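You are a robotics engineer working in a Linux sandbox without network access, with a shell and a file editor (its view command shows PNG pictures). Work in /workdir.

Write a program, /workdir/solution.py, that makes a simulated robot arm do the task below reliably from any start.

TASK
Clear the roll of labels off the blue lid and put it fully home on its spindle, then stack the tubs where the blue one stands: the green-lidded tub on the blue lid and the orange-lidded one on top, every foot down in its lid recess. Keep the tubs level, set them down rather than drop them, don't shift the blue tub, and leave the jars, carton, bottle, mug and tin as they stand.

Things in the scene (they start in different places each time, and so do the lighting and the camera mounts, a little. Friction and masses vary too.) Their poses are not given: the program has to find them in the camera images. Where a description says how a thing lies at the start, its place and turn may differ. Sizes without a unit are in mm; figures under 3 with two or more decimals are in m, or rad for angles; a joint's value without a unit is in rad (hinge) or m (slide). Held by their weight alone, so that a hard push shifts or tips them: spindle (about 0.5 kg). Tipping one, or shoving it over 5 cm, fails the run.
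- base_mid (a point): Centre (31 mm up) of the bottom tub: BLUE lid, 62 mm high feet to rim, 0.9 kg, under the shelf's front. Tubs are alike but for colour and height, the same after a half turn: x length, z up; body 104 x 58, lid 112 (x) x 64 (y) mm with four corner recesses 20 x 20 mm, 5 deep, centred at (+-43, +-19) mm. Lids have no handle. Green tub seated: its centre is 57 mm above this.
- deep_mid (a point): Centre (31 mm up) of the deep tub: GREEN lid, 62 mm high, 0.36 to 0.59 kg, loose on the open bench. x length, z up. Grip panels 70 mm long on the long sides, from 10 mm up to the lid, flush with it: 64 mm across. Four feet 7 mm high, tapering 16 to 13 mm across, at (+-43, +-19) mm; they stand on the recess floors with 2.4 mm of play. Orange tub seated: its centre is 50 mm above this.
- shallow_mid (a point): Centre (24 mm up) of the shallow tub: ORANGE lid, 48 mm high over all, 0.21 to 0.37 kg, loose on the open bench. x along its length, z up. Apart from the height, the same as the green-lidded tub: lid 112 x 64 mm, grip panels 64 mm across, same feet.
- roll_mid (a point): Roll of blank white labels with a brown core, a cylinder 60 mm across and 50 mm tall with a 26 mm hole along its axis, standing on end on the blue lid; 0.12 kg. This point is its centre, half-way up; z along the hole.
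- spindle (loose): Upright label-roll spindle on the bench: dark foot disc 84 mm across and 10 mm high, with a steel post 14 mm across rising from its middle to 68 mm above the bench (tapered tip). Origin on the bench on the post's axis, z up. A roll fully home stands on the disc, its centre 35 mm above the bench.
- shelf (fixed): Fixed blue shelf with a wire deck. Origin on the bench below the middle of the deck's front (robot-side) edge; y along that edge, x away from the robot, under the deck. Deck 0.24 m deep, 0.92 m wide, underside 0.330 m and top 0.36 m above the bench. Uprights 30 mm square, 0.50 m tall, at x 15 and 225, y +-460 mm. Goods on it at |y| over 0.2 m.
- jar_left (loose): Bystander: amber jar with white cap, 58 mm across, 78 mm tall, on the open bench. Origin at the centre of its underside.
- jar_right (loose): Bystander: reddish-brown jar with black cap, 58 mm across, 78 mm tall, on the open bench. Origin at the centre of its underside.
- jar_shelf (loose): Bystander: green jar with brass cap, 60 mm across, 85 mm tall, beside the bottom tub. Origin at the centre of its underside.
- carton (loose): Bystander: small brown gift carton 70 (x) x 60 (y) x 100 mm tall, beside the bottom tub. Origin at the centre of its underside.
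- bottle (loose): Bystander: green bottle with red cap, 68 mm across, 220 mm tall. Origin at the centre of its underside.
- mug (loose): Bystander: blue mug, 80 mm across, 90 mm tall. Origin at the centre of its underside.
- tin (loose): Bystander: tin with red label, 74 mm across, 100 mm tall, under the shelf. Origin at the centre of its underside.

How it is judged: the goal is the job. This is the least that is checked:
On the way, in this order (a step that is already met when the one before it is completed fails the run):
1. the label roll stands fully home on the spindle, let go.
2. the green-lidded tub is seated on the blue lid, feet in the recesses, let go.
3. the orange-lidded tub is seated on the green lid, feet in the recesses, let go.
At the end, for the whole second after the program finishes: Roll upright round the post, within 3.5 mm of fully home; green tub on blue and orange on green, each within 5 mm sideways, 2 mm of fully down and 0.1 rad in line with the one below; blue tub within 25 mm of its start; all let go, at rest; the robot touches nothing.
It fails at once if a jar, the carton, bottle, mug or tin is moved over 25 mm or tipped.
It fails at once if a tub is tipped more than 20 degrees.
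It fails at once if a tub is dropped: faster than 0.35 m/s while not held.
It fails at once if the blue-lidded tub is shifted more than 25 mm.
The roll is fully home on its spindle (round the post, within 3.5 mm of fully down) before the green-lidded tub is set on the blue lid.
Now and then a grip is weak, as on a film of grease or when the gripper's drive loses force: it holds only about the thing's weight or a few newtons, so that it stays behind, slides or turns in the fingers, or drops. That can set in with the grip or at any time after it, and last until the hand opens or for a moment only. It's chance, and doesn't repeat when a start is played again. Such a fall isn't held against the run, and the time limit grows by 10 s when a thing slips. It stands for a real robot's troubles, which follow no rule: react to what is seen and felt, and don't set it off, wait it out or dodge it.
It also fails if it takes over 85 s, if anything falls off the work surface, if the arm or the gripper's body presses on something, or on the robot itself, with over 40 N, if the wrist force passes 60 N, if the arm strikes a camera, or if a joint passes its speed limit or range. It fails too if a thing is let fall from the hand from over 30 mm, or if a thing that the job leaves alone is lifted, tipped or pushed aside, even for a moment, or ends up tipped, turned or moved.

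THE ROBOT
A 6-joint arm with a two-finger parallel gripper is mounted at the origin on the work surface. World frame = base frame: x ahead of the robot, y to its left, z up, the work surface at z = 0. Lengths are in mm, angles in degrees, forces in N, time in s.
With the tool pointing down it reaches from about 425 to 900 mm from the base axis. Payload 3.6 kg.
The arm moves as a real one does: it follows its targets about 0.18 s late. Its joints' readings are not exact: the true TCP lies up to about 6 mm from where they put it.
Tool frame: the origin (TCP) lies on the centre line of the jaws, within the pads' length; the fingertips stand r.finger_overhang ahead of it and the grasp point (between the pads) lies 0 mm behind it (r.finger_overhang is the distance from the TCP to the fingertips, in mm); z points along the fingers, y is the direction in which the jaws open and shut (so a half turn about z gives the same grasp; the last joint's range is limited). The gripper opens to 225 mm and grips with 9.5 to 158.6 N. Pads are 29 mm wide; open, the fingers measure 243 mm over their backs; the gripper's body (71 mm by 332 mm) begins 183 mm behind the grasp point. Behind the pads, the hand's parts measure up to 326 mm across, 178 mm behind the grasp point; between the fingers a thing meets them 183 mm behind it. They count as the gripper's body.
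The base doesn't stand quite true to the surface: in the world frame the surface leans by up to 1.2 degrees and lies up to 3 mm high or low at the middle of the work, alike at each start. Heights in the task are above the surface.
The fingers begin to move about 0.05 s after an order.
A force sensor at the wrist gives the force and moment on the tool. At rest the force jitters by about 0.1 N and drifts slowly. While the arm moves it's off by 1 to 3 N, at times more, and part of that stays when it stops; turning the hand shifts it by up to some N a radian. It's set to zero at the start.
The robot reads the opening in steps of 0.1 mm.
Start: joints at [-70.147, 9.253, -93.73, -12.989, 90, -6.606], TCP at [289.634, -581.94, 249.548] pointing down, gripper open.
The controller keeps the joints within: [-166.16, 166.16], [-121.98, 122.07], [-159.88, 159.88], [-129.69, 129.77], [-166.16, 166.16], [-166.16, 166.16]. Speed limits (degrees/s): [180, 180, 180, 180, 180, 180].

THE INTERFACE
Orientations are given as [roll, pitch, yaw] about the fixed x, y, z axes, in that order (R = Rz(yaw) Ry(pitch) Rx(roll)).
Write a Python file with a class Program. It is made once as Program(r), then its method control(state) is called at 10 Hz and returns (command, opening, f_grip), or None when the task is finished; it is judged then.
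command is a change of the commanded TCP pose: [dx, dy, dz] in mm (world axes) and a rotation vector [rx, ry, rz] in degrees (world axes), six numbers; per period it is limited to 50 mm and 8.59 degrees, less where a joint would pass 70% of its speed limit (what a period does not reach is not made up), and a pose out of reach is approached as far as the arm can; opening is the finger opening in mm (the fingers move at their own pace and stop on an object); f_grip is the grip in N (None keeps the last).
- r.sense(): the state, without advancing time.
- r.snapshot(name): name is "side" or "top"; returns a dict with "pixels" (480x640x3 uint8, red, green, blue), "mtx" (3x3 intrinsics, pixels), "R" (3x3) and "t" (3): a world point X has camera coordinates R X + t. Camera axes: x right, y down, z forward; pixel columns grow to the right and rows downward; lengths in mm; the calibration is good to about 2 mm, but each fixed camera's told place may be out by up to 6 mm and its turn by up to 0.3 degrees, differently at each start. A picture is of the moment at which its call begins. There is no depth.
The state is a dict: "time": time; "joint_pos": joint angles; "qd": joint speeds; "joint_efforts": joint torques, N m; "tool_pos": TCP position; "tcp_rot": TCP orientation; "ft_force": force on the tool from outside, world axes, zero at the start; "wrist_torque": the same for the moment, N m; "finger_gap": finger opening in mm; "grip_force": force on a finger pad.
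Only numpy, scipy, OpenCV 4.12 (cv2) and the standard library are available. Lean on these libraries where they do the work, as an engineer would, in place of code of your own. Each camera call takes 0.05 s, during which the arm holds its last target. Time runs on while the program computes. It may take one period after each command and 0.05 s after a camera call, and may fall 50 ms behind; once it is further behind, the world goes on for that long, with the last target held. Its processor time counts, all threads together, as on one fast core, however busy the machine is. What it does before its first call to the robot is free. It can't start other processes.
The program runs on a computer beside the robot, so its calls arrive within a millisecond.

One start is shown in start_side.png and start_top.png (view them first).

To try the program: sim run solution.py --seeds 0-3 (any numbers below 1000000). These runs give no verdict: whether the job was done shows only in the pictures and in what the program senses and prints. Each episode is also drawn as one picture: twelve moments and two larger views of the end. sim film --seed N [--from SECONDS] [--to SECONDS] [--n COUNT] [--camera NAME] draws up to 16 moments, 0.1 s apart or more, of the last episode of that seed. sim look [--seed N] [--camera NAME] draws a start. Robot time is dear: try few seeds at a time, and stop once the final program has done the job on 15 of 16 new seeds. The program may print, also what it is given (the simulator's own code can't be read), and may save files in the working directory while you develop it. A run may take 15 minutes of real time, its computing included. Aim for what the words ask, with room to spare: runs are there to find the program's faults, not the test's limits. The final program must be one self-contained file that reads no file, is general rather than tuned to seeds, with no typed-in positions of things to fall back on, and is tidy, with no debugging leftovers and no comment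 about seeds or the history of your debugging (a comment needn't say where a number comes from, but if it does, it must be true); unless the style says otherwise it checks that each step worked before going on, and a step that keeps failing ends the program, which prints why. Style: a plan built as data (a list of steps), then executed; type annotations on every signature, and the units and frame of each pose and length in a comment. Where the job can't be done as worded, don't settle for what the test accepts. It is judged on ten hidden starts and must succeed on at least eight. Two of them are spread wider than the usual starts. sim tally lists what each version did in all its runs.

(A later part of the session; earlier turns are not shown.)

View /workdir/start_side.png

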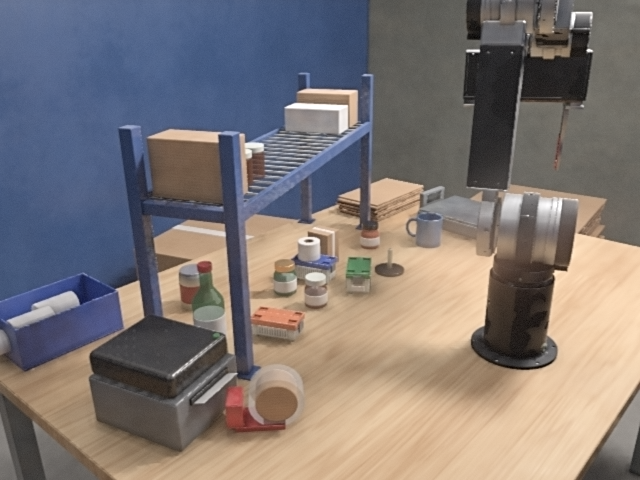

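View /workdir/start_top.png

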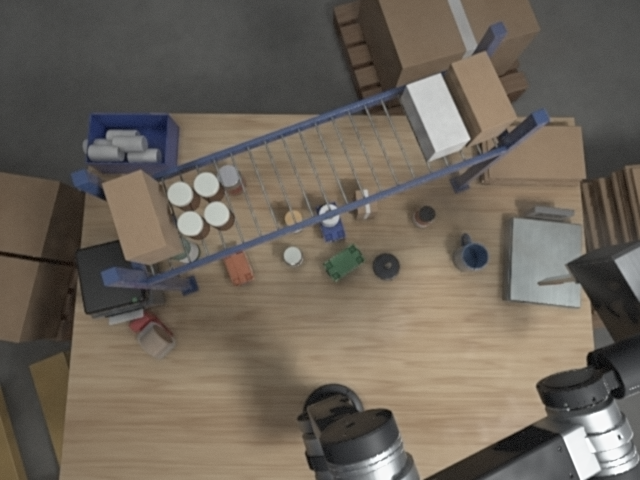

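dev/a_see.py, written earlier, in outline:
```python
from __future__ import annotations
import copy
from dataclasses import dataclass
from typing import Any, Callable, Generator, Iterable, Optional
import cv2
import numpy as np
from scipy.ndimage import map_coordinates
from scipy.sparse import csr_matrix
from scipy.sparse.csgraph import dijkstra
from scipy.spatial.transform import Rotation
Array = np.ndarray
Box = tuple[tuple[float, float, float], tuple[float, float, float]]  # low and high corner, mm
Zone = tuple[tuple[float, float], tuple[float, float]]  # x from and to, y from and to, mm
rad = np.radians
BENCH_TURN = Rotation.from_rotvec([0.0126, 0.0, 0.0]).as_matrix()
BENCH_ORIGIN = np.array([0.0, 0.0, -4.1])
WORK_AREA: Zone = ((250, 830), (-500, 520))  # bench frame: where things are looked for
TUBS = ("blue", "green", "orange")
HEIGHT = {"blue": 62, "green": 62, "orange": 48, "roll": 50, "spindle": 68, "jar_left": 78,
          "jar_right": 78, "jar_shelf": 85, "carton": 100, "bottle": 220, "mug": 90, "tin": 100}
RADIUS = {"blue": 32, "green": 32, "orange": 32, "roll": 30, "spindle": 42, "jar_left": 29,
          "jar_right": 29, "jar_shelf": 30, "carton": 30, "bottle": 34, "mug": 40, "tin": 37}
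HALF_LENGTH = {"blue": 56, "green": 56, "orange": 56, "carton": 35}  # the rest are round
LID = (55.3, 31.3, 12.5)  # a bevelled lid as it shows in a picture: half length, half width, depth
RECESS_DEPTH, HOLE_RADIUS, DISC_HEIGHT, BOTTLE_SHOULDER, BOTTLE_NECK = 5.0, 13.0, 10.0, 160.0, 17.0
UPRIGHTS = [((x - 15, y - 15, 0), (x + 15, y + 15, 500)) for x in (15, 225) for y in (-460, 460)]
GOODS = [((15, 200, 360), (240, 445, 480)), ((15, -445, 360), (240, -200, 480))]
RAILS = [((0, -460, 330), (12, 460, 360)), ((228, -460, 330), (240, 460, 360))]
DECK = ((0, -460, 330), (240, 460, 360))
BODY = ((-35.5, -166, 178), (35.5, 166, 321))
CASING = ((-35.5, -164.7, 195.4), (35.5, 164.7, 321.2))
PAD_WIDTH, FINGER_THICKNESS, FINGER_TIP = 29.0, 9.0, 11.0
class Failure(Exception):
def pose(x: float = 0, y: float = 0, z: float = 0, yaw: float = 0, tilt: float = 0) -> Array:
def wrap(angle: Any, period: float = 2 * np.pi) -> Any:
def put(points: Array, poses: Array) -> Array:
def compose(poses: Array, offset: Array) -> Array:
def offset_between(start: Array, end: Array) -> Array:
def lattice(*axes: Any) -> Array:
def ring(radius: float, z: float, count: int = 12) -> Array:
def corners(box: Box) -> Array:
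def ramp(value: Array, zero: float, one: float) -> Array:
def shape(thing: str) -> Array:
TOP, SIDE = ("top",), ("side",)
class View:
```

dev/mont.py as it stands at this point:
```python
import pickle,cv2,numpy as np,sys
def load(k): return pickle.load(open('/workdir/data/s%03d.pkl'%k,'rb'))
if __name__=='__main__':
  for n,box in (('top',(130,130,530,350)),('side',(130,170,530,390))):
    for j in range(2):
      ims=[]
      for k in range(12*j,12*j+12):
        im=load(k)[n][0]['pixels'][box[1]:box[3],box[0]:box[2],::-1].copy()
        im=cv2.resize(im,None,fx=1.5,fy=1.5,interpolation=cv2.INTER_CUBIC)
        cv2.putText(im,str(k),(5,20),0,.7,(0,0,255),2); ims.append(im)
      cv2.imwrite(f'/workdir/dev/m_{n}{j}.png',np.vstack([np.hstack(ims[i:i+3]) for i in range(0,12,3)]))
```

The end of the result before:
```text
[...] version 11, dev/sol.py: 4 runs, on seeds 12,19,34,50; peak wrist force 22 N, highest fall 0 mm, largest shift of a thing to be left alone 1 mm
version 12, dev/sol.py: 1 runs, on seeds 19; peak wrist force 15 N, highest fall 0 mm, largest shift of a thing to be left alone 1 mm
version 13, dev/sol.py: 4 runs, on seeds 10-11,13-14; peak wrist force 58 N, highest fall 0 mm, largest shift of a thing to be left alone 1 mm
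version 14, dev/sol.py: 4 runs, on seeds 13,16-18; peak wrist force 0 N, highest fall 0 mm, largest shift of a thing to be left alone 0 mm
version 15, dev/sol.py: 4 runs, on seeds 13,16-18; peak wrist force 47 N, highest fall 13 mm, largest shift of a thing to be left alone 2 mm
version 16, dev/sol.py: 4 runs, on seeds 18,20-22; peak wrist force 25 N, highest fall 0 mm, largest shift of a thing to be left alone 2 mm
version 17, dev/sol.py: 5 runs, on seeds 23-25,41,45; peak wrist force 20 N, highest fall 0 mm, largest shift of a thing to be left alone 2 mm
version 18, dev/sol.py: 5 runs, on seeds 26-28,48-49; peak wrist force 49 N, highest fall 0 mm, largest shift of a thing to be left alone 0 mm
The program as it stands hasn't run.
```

```bash
cd /workdir && export OMP_NUM_THREADS=1 OPENBLAS_NUM_THREADS=1; cat dev/vr.py; python3 - <<'E'
import re
L=open('dev/all_logs.txt').read().split('\n')
seed=None;last=None;n=0
for i,l in enumerate(L):
    m=re.match(r'seed (\d+): ',l)
    if m: seed=m.group(1)
    if 'see_hold' in l: last=l; n=0; lows=[]
    if 'lower:' in l and last: lows.append(re.search(r'floor (\S+)',l).group(1))
    if ' verify ' in l and 'roll' not in l and last and 'see_hold' in last:
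        print(seed, re.search(r'see_hold (\w+ +\[.*?\] \[.*?\])',last).group(1), lows, re.search(r'verify \w+ +(\[.*?\] \[.*?\])',l).group(1))
E
python3 dev/vr.py data/run_5320_40.pkl
```

View /workdir/dev/z.png

```text
import sys,pickle,glob; sys.path.insert(0,'dev')
from sol import *
def views(vs):
    o=[]
    for n,png,shot,sh,wood,hid in vs:
        shot=dict(shot,pixels=cv2.imdecode(png,1))
        class F: pass
        f=F();f.shift=sh;f.wood=wood;v=View(n,shot,f);v.hidden=np.unpackbits(hid).reshape(480,640);o.append(v)
    return o
def tiles(rec):
    k,th,vs,place,sh,_=rec;T=[]
    for v in views(vs):
        p,n=outline(v,th,place);uv=v.project(put(p,place))+(sh if v.name=='side' else 0);c=uv.mean(0).astype(int)-28
        im=v.shot['pixels'][...,::-1].copy()
        im=cv2.resize(im[c[1]:c[1]+56,c[0]:c[0]+56],None,fx=6,fy=6,interpolation=cv2.INTER_CUBIC)
        im=cv2.convertScaleAbs(im,alpha=130/im.mean())
        h=cv2.resize(v.hidden[c[1]:c[1]+56,c[0]:c[0]+56],None,fx=6,fy=6,interpolation=0)
        cv2.drawContours(im,cv2.findContours(h,cv2.RETR_LIST,1)[0],-1,(255,0,255))
        for q in (uv-c+.5)*6-.5: cv2.circle(im,tuple(q.round().astype(int)),1,(0,255,255))
        cv2.putText(im,k+th,(3,14),0,.5,(0,0,255));T.append(im)
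    return T
if __name__=='__main__':
    T=[]
    for f in sys.argv[1:]:
        for rec in pickle.load(open(f,"rb"))[0]: T+=tiles(rec)
    T+=[T[0]*0]*(-len(T)%6)
    cv2.imwrite('dev/z.png',np.vstack([np.hstack(T[i:i+6]) for i in range(0,len(T),6)]))
10 green [ 1.6 -0.9 -2.  -0.  -0.6] [0.08, 0.38] ['6.8'] [-0.5  0.8 -2.4 -0.7 -0.1] [0.55, 0.77]
10 orange [ 0.6  4.9 -0.2  0.1  0.5] [0.05, 0.33] ['7.0'] [-1.1 -0.5 -0.3 -0.2  0.4] [0.45, 0.67]
11 green [ 0.1  3.1 -2.5  0.2 -0.6] [0.2, 0.42] ['7.4'] [-0.8 -0.1 -2.2 -0.6 -0.5] [0.57, 0.78]
11 orange [ 0.3  1.3  0.1 -0.1  0.2] [0.1, 0.45] ['7.8'] [ 1.5 -0.1  0.4  0.2  0.4] [0.67, 0.95]
14 green [-0.8  1.1 -2.8  0.  -0.2] [0.12, 0.32] ['8.7'] [-4.6  0.4 -0.9  0.7  0.1] [0.27, 0.72]
14 orange [-3.1  3.1 -1.1  0.2 -0.9] [0.13, 0.25] ['11.6', '14.4', '11.6', '9.9'] [-1.2  0.2 -0.8  1.7  0.2] [0.3, 0.63]
13 green [-0.2  3.2 -1.6  0.2 -1. ] [0.18, 0.45] ['11.8', '12.6', '12.4', '11.3', '13.0'] [-0.3 -4.5  2.8  3.7 -2.9] [0.6, 0.95]
13 green [-2.4  1.1 -3.1 -0.  -2.6] [0.08, 0.43] ['12.0', '11.3', '15.4', '11.1'] [-1.1  4.3  0.2  0.9 -0.1] [0.52, 0.93]
13 orange [ 1.9  2.2 -1.   0.1 -0.4] [0.08, 0.43] ['10.9', '15.2', '10.7'] [-1.1  0.6 -0.2  0.6  0.3] [0.35, 0.88]
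16 green [ 0.7  1.1 -1.9  0.   1. ] [0.12, 0.33] ['6.8'] [ 1.3 -0.3 -3.1 -1.6  0.1] [0.47, 0.75]
16 orange [-0.8 -1.  -1.3 -0.1 -0.1] [0.15, 0.32] ['8.1'] [-0.  -1.3 -0.3 -0.8  0.3] [0.38, 0.67]
17 green [ 4.8 -1.1 -1.7 -0.1  0. ] [0.12, 0.32] ['7.1'] [ 0.  -0.6 -2.5 -0.8 -0.3] [0.43, 0.78]
17 orange [-0.5 -0.3  0.9 -0.   0. ] [0.13, 0.33] ['6.6'] [ 0.7 -1.6 -0.  -0.6 -0. ] [0.52, 0.65]
18 green [ 4.3 -0.3 -1.6 -0.1 -1.1] [0.18, 0.38] ['6.5'] [ 0.7  0.3 -1.7 -0.2 -0.2] [0.18, 0.57]
18 orange [ 0.6 -1.7 -1.8 -0.1  0.5] [0.12, 0.33] ['12.2', '12.2', '12.2', '12.2', '12.2'] [-9.4 -1.2  3.5 -1.4 -0. ] [0.48, 0.8]
18 green [ 4.5  0.3 -1.5  0.  -0.8] [0.08, 0.33] ['7.5'] [ 1.  -1.  -1.6 -0.8 -0.5] [0.55, 0.63]
18 orange [-2.8 -1.6 -1.7 -0.1  1.1] [0.25, 0.33] ['13.9', '18.7', '13.7'] [-0.8  1.7 -0.8 -1.9  0.2] [0.43, 0.82]
20 green [-3.5 -0.7 -2.2  0.  -0.8] [0.17, 0.47] ['12.9', '8.0'] [-3.3 -0.8 -1.1  0.1 -0. ] [0.57, 0.72]
20 orange [ 1.3 -1.3 -2.  -0.1  0.4] [0.15, 0.4] ['12.5', '17.4', '12.5'] [-0.7 -1.3 -0.7 -0.8 -0.3] [0.6, 0.77]
21 green [ 2.5  0.7 -1.1  0.  -0.9] [0.08, 0.45] ['7.7'] [ 2.2  1.5  0.2 -0.5 -0.3] [0.58, 0.88]
21 orange [ 2.2  3.8 -0.3 -0.1 -0.2] [0.15, 0.23] ['7.7'] [ 0.7 -2.1 -0.7 -0.4  0.1] [0.22, 0.72]
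22 green [ 1.8  0.   0.6 -0.1 -1.5] [0.13, 0.32] ['6.5'] [ 0.5 -0.5 -1.  -0.1 -0.8] [0.5, 0.58]
22 orange [ 1.7  0.7  0.1 -0.   0.3] [0.18, 0.32] ['7.8'] [ 0.4 -1.2  0.7  2.   0.4] [0.6, 0.68]
23 green [ 0.8  0.7 -3.9 -0.  -0.7] [0.12, 0.47] ['7.9'] [-0.9  0.2 -3.4 -0.7 -0.9] [0.62, 0.82]
23 orange [ 0.9  0.3 -0.8 -0.1  0.3] [0.13, 0.32] ['7.2'] [-1.9  0.5 -0.3 -2.6 -0.1] [0.62, 0.63]
24 green [-1.9  0.3  0.3  0.2  0.7] [0.12, 0.28] ['13.1', '13.0', '17.9', '13.0'] [-6.5  0.2  0.4  1.7  0.7] [0.27, 0.8]
24 green [ 0.  -0.3 -2.3 -0.1 -0.6] [0.07, 0.32] ['16.5', '16.5', '16.4', '16.5', '16.5'] [ 4.5 -3.7  5.4  0.1 -0.4] [0.3, 0.8]
24 green [-1.   0.6 -1.4  0.1  0.5] [0.13, 0.28] ['14.6', '14.4', '9.7'] [-2.7 -4.4  0.5  1.3  0.6] [0.37, 0.85]
24 orange [ 0.3 -1.  -1.3 -0.1  0.4] [0.15, 0.32] ['8.1'] [ 2.2 -1.5 -1.1 -1.5 -0.1] [0.38, 0.58]
25 green [ 0.2 -1.1 -3.3 -0.1  0.6] [0.18, 0.35] ['13.9', '9.0'] [ 4.  -1.6 -3.  -0.1 -0.4] [0.52, 0.68]
25 orange [-0.5  1.   0.2  0.  -0.7] [0.08, 0.33] ['7.4'] [ 2.  -2.5 -0.3  0.1 -0.3] [0.22, 0.65]
41 green [ 0.4  0.4 -2.7 -0.  -0.3] [0.22, 0.37] ['8.4'] [-0.4 -1.1 -1.3  0.2 -0.1] [0.53, 0.57]
41 orange [-0.5  2.9 -0.5  0.  -0.4] [0.27, 0.35] ['14.7', '13.9', '18.2', '13.3'] [-4.  -1.9 -0.5  2.1  0.8] [0.3, 0.7]
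45 green [ 3.3  1.9 -1.1  0.  -1.4] [0.2, 0.38] ['7.7'] [ 1.9 -1.2 -1.7  1.3 -0.2] [0.5, 0.65]
45 orange [ 1.9 -1.6  0.3 -0.1  0.3] [0.28, 0.38] ['7.3'] [ 0.4 -1.2  0.  -0.2  0. ] [0.55, 0.58]
26 green [-0.1  0.3 -4.1 -0.2 -0.2] [0.12, 0.33] ['7.6'] [ 1.5 -0.2 -4.1 -0.7 -0.2] [0.57, 0.63]
26 orange [-0.7  1.1 -1.   0.2 -0.9] [0.23, 0.33] ['11.9', '7.5'] [ 0.7 -0.4 -0.8  1.4 -0.4] [0.52, 0.77]
27 green [ 0.4  0.7 -1.7 -0.1 -0.8] [0.07, 0.45] ['7.0'] [ 0.7 -1.2 -1.2  0.8 -0.4] [0.63, 0.73]
27 orange [-1.6 -0.1 -2.4 -0.  -0.4] [0.2, 0.23] ['8.4'] [ 0.1 -0.4 -0.4 -0.2 -0.2] [0.68, 0.5]
28 green [ 0.1  1.5 -5.1 -0.1 -0. ] [0.2, 0.25] ['10.3', '15.1', '10.3'] [ 2.8 -1.  -2.3 -0.3 -0.3] [0.53, 0.7]
28 orange [ 1.1  2.  -2.   0.  -0. ] [0.15, 0.23] ['8.6'] [-3.3  0.1 -0.2 -0.6 -0.2] [0.53, 0.6]
48 green [-0.2  5.1  1.2  0.  -0.5] [0.12, 0.4] ['13.3', '13.3', '13.3', '8.4'] [ 2.8 -1.8 -0.6 -0.9 -0.3] [0.35, 0.75]
48 orange [-1.   5.9  2.6  0.1 -0.1] [0.25, 0.45] ['11.9', '10.8', '10.1', '9.0'] [ 3.1 -2.   4.8 -0.   0.2] [0.35, 0.82]
49 green [ 1.  -1.6 -0.5 -0.  -1. ] [0.2, 0.4] ['7.0'] [ 2.2 -1.5 -1.5 -0.1 -0.6] [0.5, 0.72]
49 orange [-0.4  0.3 -0.6 -0.1 -0.1] [0.35, 0.3] ['8.1'] [ 0.  -1.2  0.1 -0.4 -0.2] [0.53, 0.72]
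```

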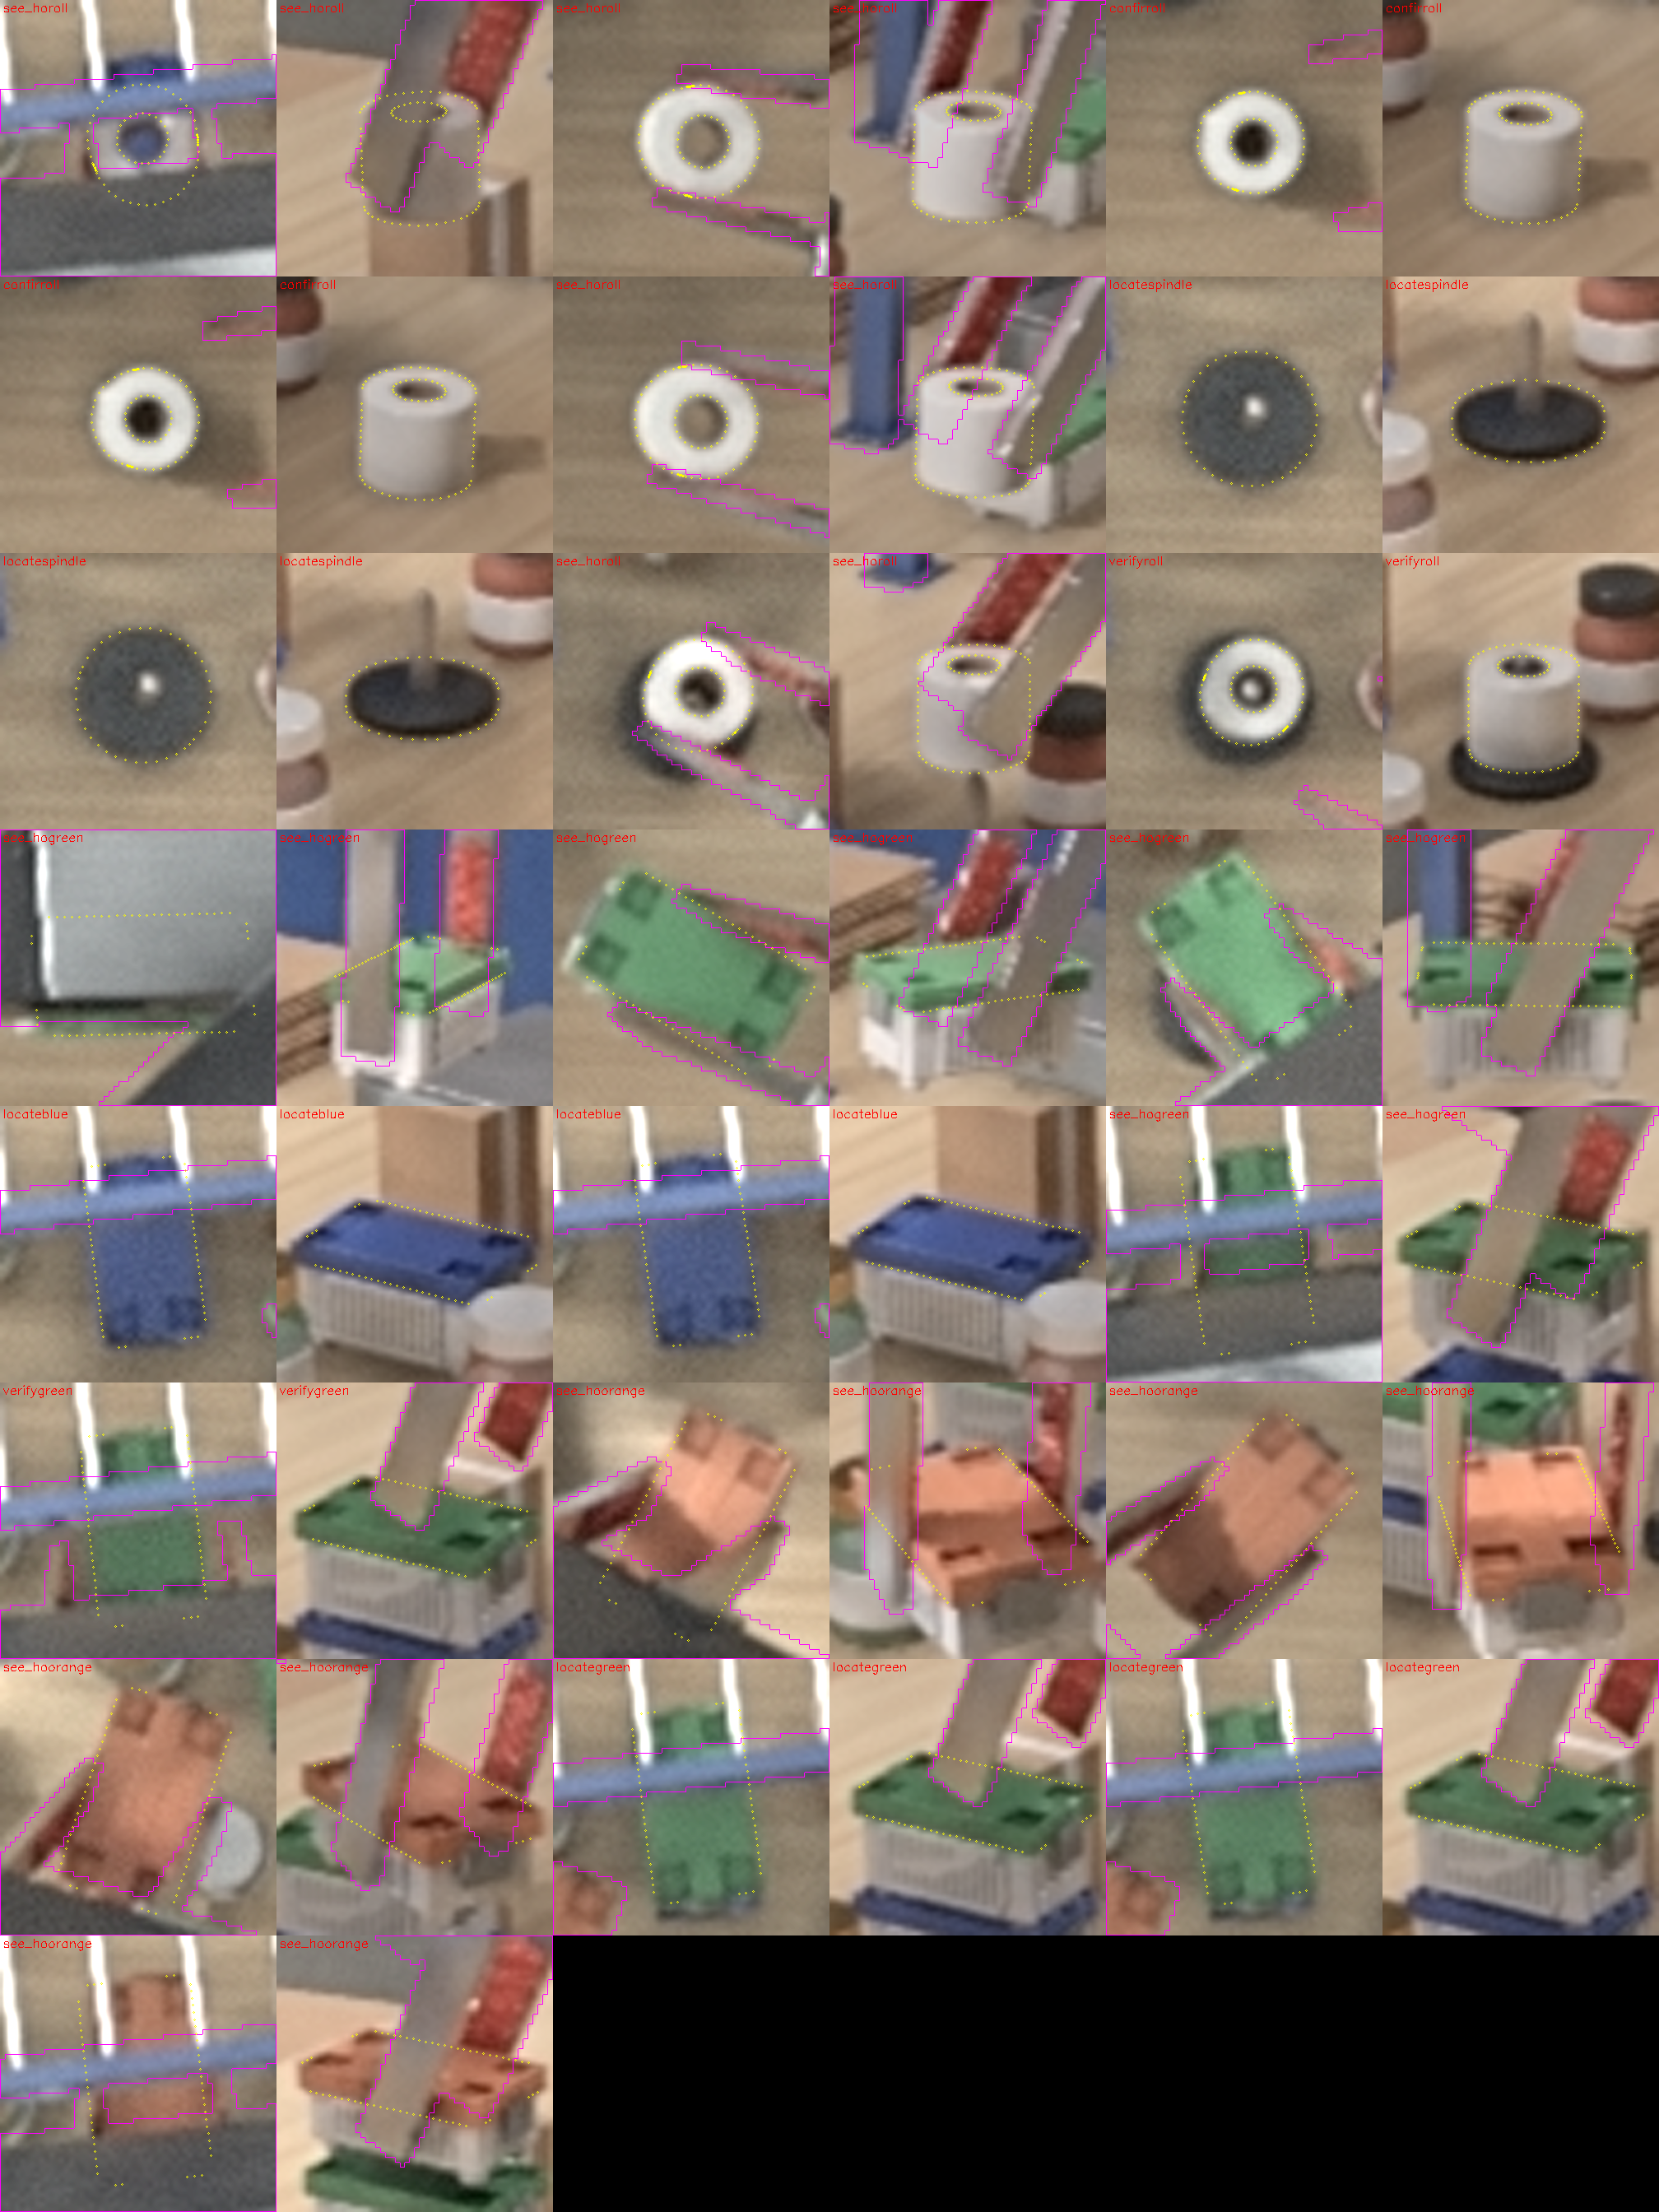

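```bash
cd /workdir && export OMP_NUM_THREADS=1 OPENBLAS_NUM_THREADS=1; cat dev/tv.py; ls data | head -30; ls data | wc -l; python3 - <<'E'
import pickle,numpy as np
np.set_printoptions(precision=1,suppress=True,linewidth=200)
S,L,P=pickle.load(open('data/run_5320_40.pkl','rb'))
print(L[(L[:,0]>9.8)&(L[:,0]<12.2)][:,[0,1,2,3,4,5,9,10,11]])
E
```

```text
import sys,time,pickle; sys.path.insert(0,'dev')
import a_see
from a_see import *
from mont import load
np.set_printoptions(precision=1,suppress=True,linewidth=200)
out={};tiles=[];S={}
of=a_see.find
def f(v,th,*a):
    r=of(v,th,*a);S[th]=r[1];return r
a_see.find=f
import glob
N=len(glob.glob('data/s*.pkl'))
for k in range(N):
    d=load(k); t=time.process_time()
    vs=[View(n,d[n][0]) for n in ('top','side')]
    try: P,sh=survey(vs);vs[1]=vs[1].shifted(sh)
    except Failure as e: print(k,e);P={}
    out[k]=P
    print(k,'%.2f'%(time.process_time()-t),' '.join('%s %.2f'%(a[-4:],b) for a,b in S.items() if b<.7))
    im=cv2.resize(d['top'][0]['pixels'][...,::-1],None,fx=1.5,fy=1.5)
    for th,p in P.items():
        pts=lattice((0,),(-460,460),330) if th=='shelf' else (np.array([[56,32,0],[56,-32,0],[-56,-32,0],[-56,32,0]])+(0,0,HEIGHT[th]) if th in TUBS else np.array([[35,30,100],[35,-30,100],[-35,-30,100],[-35,30,100]]) if th=='carton' else ring(42,10) if th=='spindle' else ring(17 if th=='bottle' else RADIUS[th],HEIGHT[th]))
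        uv=(vs[0].project(put(pts,p))+.5)*1.5-.5
        cv2.polylines(im,[uv.round().astype(np.int32)],True,(0,255,255));cv2.putText(im,th[-4:],tuple(uv.mean(0).astype(int)),0,.35,(0,0,255))
    im=im[200:500,210:810].copy();cv2.putText(im,str(k),(5,20),0,.7,(0,0,255),2);tiles.append(im)
for j in range(N//15): cv2.imwrite(f'dev/o{j}.png',np.vstack([np.hstack(tiles[i:i+3]) for i in range(15*j,15*j+15,3)]))
cv2.imwrite('dev/ow.png',np.vstack([np.hstack([tiles[k] for k in r]) for r in ((6,11,13),(15,18,24),(34,38,41),(44,46,48),(49,53,58))]))
pickle.dump(out,open('data/out.pkl','wb'))
cal0.pkl
kin.pkl
out.pkl
run_5314_4.pkl
run_5320_40.pkl
run_5408_15.pkl
run_5421_9.pkl
run_5458_50.pkl
run_5504_34.pkl
run_5538_40.pkl
run_5540_105.pkl
run_5680_30.pkl
run_6140_4.pkl
run_6294_10.pkl
run_6298_40.pkl
run_6360_20.pkl
run_6360_28.pkl
run_6360_5.pkl
run_6372_25.pkl
run_6388_15.pkl
run_6400_15.pkl
run_6400_19.pkl
run_6410_29.pkl
run_6421_19.pkl
run_6421_25.pkl
run_6438_34.pkl
run_6462_10.pkl
run_6466_15.pkl
run_6471_22.pkl
run_6478_15.pkl
94
[[  9.8  59.8  40.   -2.3   2.3  -0.4 349.8 -69.7  41. ]
 [  9.9  59.8  40.   -2.4   2.2  -0.2 349.7 -69.3  40.8]
 [ 10.   59.8  40.   -2.3   2.4   0.2 349.7 -69.1  40.5]
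 [ 10.1  59.8  40.   -1.8   2.3  -0.1 349.7 -69.   39.5]
 [ 10.2  59.8  40.   -2.1   2.1   0.  349.6 -68.9  37.8]
 [ 10.3  59.8  40.   -1.9   2.2  -0.3 349.6 -68.8  35.9]
 [ 10.4  59.8  40.   -2.3   2.2  -0.6 349.6 -68.8  33.9]
 [ 10.5  59.8  40.   -2.    2.   -0.7 349.6 -68.8  31.9]
 [ 10.6  59.8  40.   -1.9   2.1  -0.6 349.6 -68.7  30.4]
 [ 10.7  59.8  40.   -1.8   2.4  -0.7 349.6 -68.7  29.3]
 [ 10.8  59.8  40.   -2.    2.2  -0.6 349.6 -68.8  28.5]
 [ 10.9  59.8  40.   -1.8   2.3  -0.6 349.7 -68.8  27.8]
 [ 11.   59.8  40.   -2.1   2.2  -0.6 349.7 -68.8  27.1]
 [ 11.1  59.8  40.   -1.9   2.3  -0.5 349.7 -68.7  26.4]
 [ 11.2  59.8  40.   -2.1   2.   -0.3 349.7 -68.7  25.7]
 [ 11.3  59.8  40.   -2.2   2.1  -0.4 349.7 -68.7  24.9]
 [ 11.4  59.8  40.   -2.9   3.    2.6 349.7 -68.7  24.2]
 [ 11.5  59.8  40.  -17.    5.8  36.3 350.3 -68.8  24. ]
 [ 11.6  59.8  40.  -20.6   6.5  45.5 350.8 -68.9  23.9]
 [ 11.7  59.8  40.    2.6  -3.8   6.  350.5 -68.7  24.1]
 [ 11.8  59.8  40.   -3.2   3.2  -4.1 346.9 -65.   27.1]
 [ 11.9  59.8  40.   -2.    2.   -2.1 346.8 -64.9  38.2]
 [ 12.   59.8  40.   -2.4   2.2  -0.7 347.3 -65.4  53. ]
 [ 12.1  59.8  40.   -2.1   1.8  -0.3 347.6 -65.7  69. ]]
```

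```bash
cd /workdir && export OMP_NUM_THREADS=1 OPENBLAS_NUM_THREADS=1; cat > dev/wi.py <<'E'
import sys,pickle; sys.path.insert(0,'dev')
from a_see import *
from mont import load
np.set_printoptions(precision=2,suppress=True,linewidth=200)
O=pickle.load(open('data/out.pkl','rb'))
rows=[]
ys=np.arange(-190,190,0.5)
for k in range(60):
    d=load(k); v=View('top',d['top'][0]); sh=O[k]['shelf']
    pts=put(lattice(np.arange(25,215,3),ys,357),sh); uv=v.project(pts)
    for im in (v.cool,):
        p=map_coordinates(im,[uv[:,1],uv[:,0]],order=1).reshape(-1,len(ys))
        p=np.median(p,0); p-=np.median(p)
    P=np.arange(20,60,.05); c=np.exp(2j*np.pi*ys[None]/P[:,None])@p; b=np.argmax(abs(c))
    print(k,'%.2f'%P[b],'phase %.1f'%(np.angle(c[b])/2/np.pi*P[b]),'amp %.3f'%p.max(), 'px/mm',np.linalg.norm(uv[2]-uv[0]).round(2))
    if k%4==0:
        img=np.stack([map_coordinates(d['top'][0]['pixels'][...,c],[uv[:,1],uv[:,0]],order=1).reshape(-1,len(ys)) for c in (2,1,0)],-1); rows.append(img)
cv2.imwrite('dev/z.png',np.vstack(rows))
E
python3 dev/wi.py
```

View /workdir/dev/z.png

```text
0 42.90 phase 5.4 amp 0.124 px/mm 0.43
1 42.65 phase 8.4 amp 0.090 px/mm 0.43
2 43.05 phase 8.0 amp 0.181 px/mm 0.44
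3 42.80 phase 6.2 amp 0.099 px/mm 0.42
4 43.05 phase 9.6 amp 0.150 px/mm 0.42
5 42.60 phase 11.5 amp 0.120 px/mm 0.42
6 42.90 phase 10.4 amp 0.104 px/mm 0.43
7 42.95 phase 10.9 amp 0.116 px/mm 0.42
8 42.90 phase -12.0 amp 0.118 px/mm 0.43
9 42.90 phase 11.0 amp 0.138 px/mm 0.43
10 42.80 phase -9.3 amp 0.106 px/mm 0.43
11 42.75 phase 4.6 amp 0.198 px/mm 0.43
12 42.65 phase 6.7 amp 0.069 px/mm 0.43
13 43.05 phase 8.2 amp 0.175 px/mm 0.43
14 42.90 phase -19.8 amp 0.111 px/mm 0.43
15 42.85 phase -18.1 amp 0.187 px/mm 0.43
16 42.80 phase 12.3 amp 0.160 px/mm 0.44
17 42.80 phase 8.8 amp 0.075 px/mm 0.42
18 42.70 phase -4.5 amp 0.246 px/mm 0.43
19 42.60 phase -14.1 amp 0.153 px/mm 0.43
20 43.10 phase 10.4 amp 0.122 px/mm 0.41
21 42.90 phase 6.7 amp 0.110 px/mm 0.42
22 42.80 phase 6.0 amp 0.170 px/mm 0.43
23 42.85 phase -10.7 amp 0.156 px/mm 0.44
24 42.70 phase 7.5 amp 0.208 px/mm 0.42
25 42.65 phase 11.1 amp 0.113 px/mm 0.42
26 42.95 phase 11.9 amp 0.085 px/mm 0.42
27 42.65 phase 6.7 amp 0.115 px/mm 0.43
28 42.65 phase 9.6 amp 0.192 px/mm 0.44
29 42.95 phase 11.6 amp 0.110 px/mm 0.43
30 42.90 phase 9.4 amp 0.144 px/mm 0.42
31 42.55 phase 8.4 amp 0.196 px/mm 0.44
32 43.10 phase 9.0 amp 0.109 px/mm 0.44
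33 42.95 phase 8.6 amp 0.154 px/mm 0.44
34 42.70 phase 20.5 amp 0.168 px/mm 0.42
35 43.10 phase 8.1 amp 0.129 px/mm 0.43
36 42.80 phase -8.1 amp 0.104 px/mm 0.42
37 42.95 phase 8.0 amp 0.128 px/mm 0.42
38 42.90 phase 8.0 amp 0.067 px/mm 0.45
39 42.95 phase -9.5 amp 0.212 px/mm 0.43
40 42.60 phase 12.3 amp 0.103 px/mm 0.43
41 42.80 phase -21.2 amp 0.087 px/mm 0.42
42 42.90 phase 7.7 amp 0.112 px/mm 0.41
43 42.85 phase 6.9 amp 0.067 px/mm 0.43
44 42.80 phase 7.8 amp 0.161 px/mm 0.44
45 42.75 phase 7.5 amp 0.113 px/mm 0.42
46 42.95 phase -10.3 amp 0.087 px/mm 0.44
47 43.00 phase 10.2 amp 0.175 px/mm 0.43
48 42.80 phase -12.2 amp 0.205 px/mm 0.43
49 42.85 phase -4.4 amp 0.242 px/mm 0.43
50 42.85 phase -9.7 amp 0.153 px/mm 0.44
51 42.90 phase 12.6 amp 0.095 px/mm 0.44
52 42.75 phase 14.1 amp 0.158 px/mm 0.43
53 42.85 phase 9.9 amp 0.232 px/mm 0.43
54 42.85 phase 6.5 amp 0.076 px/mm 0.43
55 42.90 phase 14.9 amp 0.133 px/mm 0.43
56 42.80 phase 7.9 amp 0.095 px/mm 0.43
57 43.00 phase 10.3 amp 0.101 px/mm 0.42
58 42.90 phase 10.0 amp 0.185 px/mm 0.42
59 42.70 phase -8.9 amp 0.138 px/mm 0.44
```

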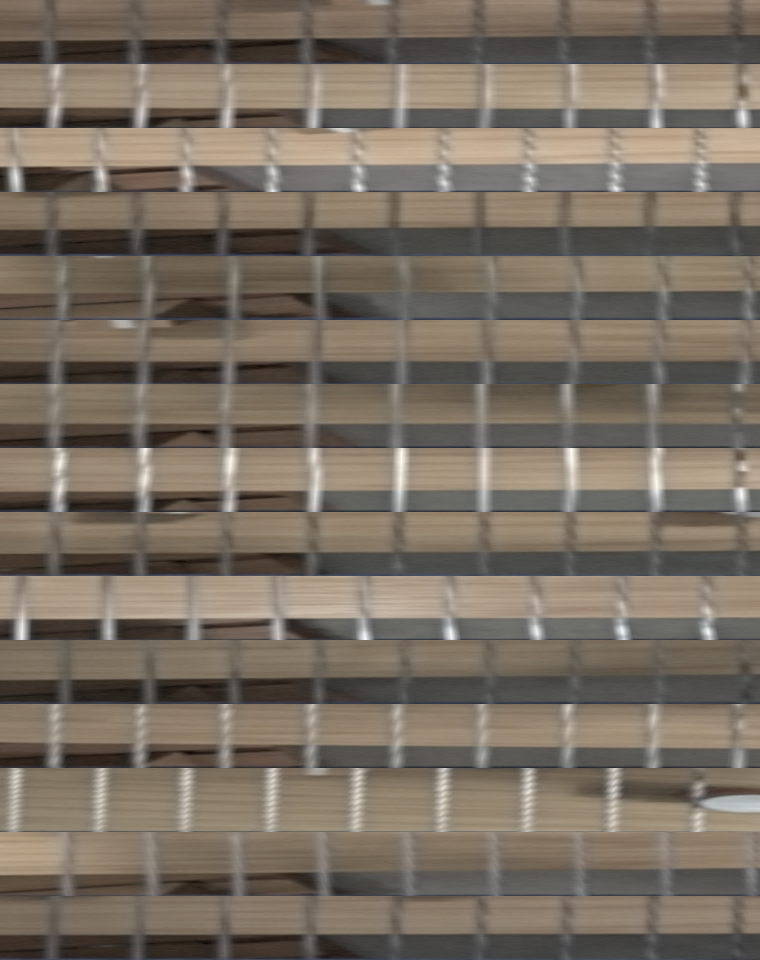

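```bash
cd /workdir && export OMP_NUM_THREADS=1 OPENBLAS_NUM_THREADS=1; cat > dev/wj.py <<'E'
import sys,pickle; sys.path.insert(0,'dev')
from a_see import *
from mont import load
O=pickle.load(open('data/out.pkl','rb'))
rows=[]
for k in (0,8,13,14,24,34,48,55):
    d=load(k); sh=O[k]['shelf'];T=[]
    for cam in('top','side'):
      v=View(cam,d[cam][0])
      for box in UPRIGHTS[:2]:
        uv=v.project(put(corners(box),sh)); c=v.project(put(np.array([[15,np.mean(box,0)[1],60 if cam=='side' else 200]]),sh))[0].astype(int)-50
        im=cv2.copyMakeBorder(d[cam][0]['pixels'][...,::-1],200,200,200,200,0)[c[1]+200:c[1]+300,c[0]+200:c[0]+300]
        im=cv2.resize(im,None,fx=4,fy=4,interpolation=cv2.INTER_CUBIC)
        cv2.polylines(im,[cv2.convexHull((((uv-c)+.5)*4-.5).round().astype(np.int32))],True,(0,255,255));cv2.putText(im,str(k),(3,15),0,.6,(0,0,255),2)
        T.append(im[80:320])
    rows.append(np.hstack(T))
cv2.imwrite('dev/z.png',np.vstack(rows))
E
python3 dev/wj.py
```

View /workdir/dev/z.png

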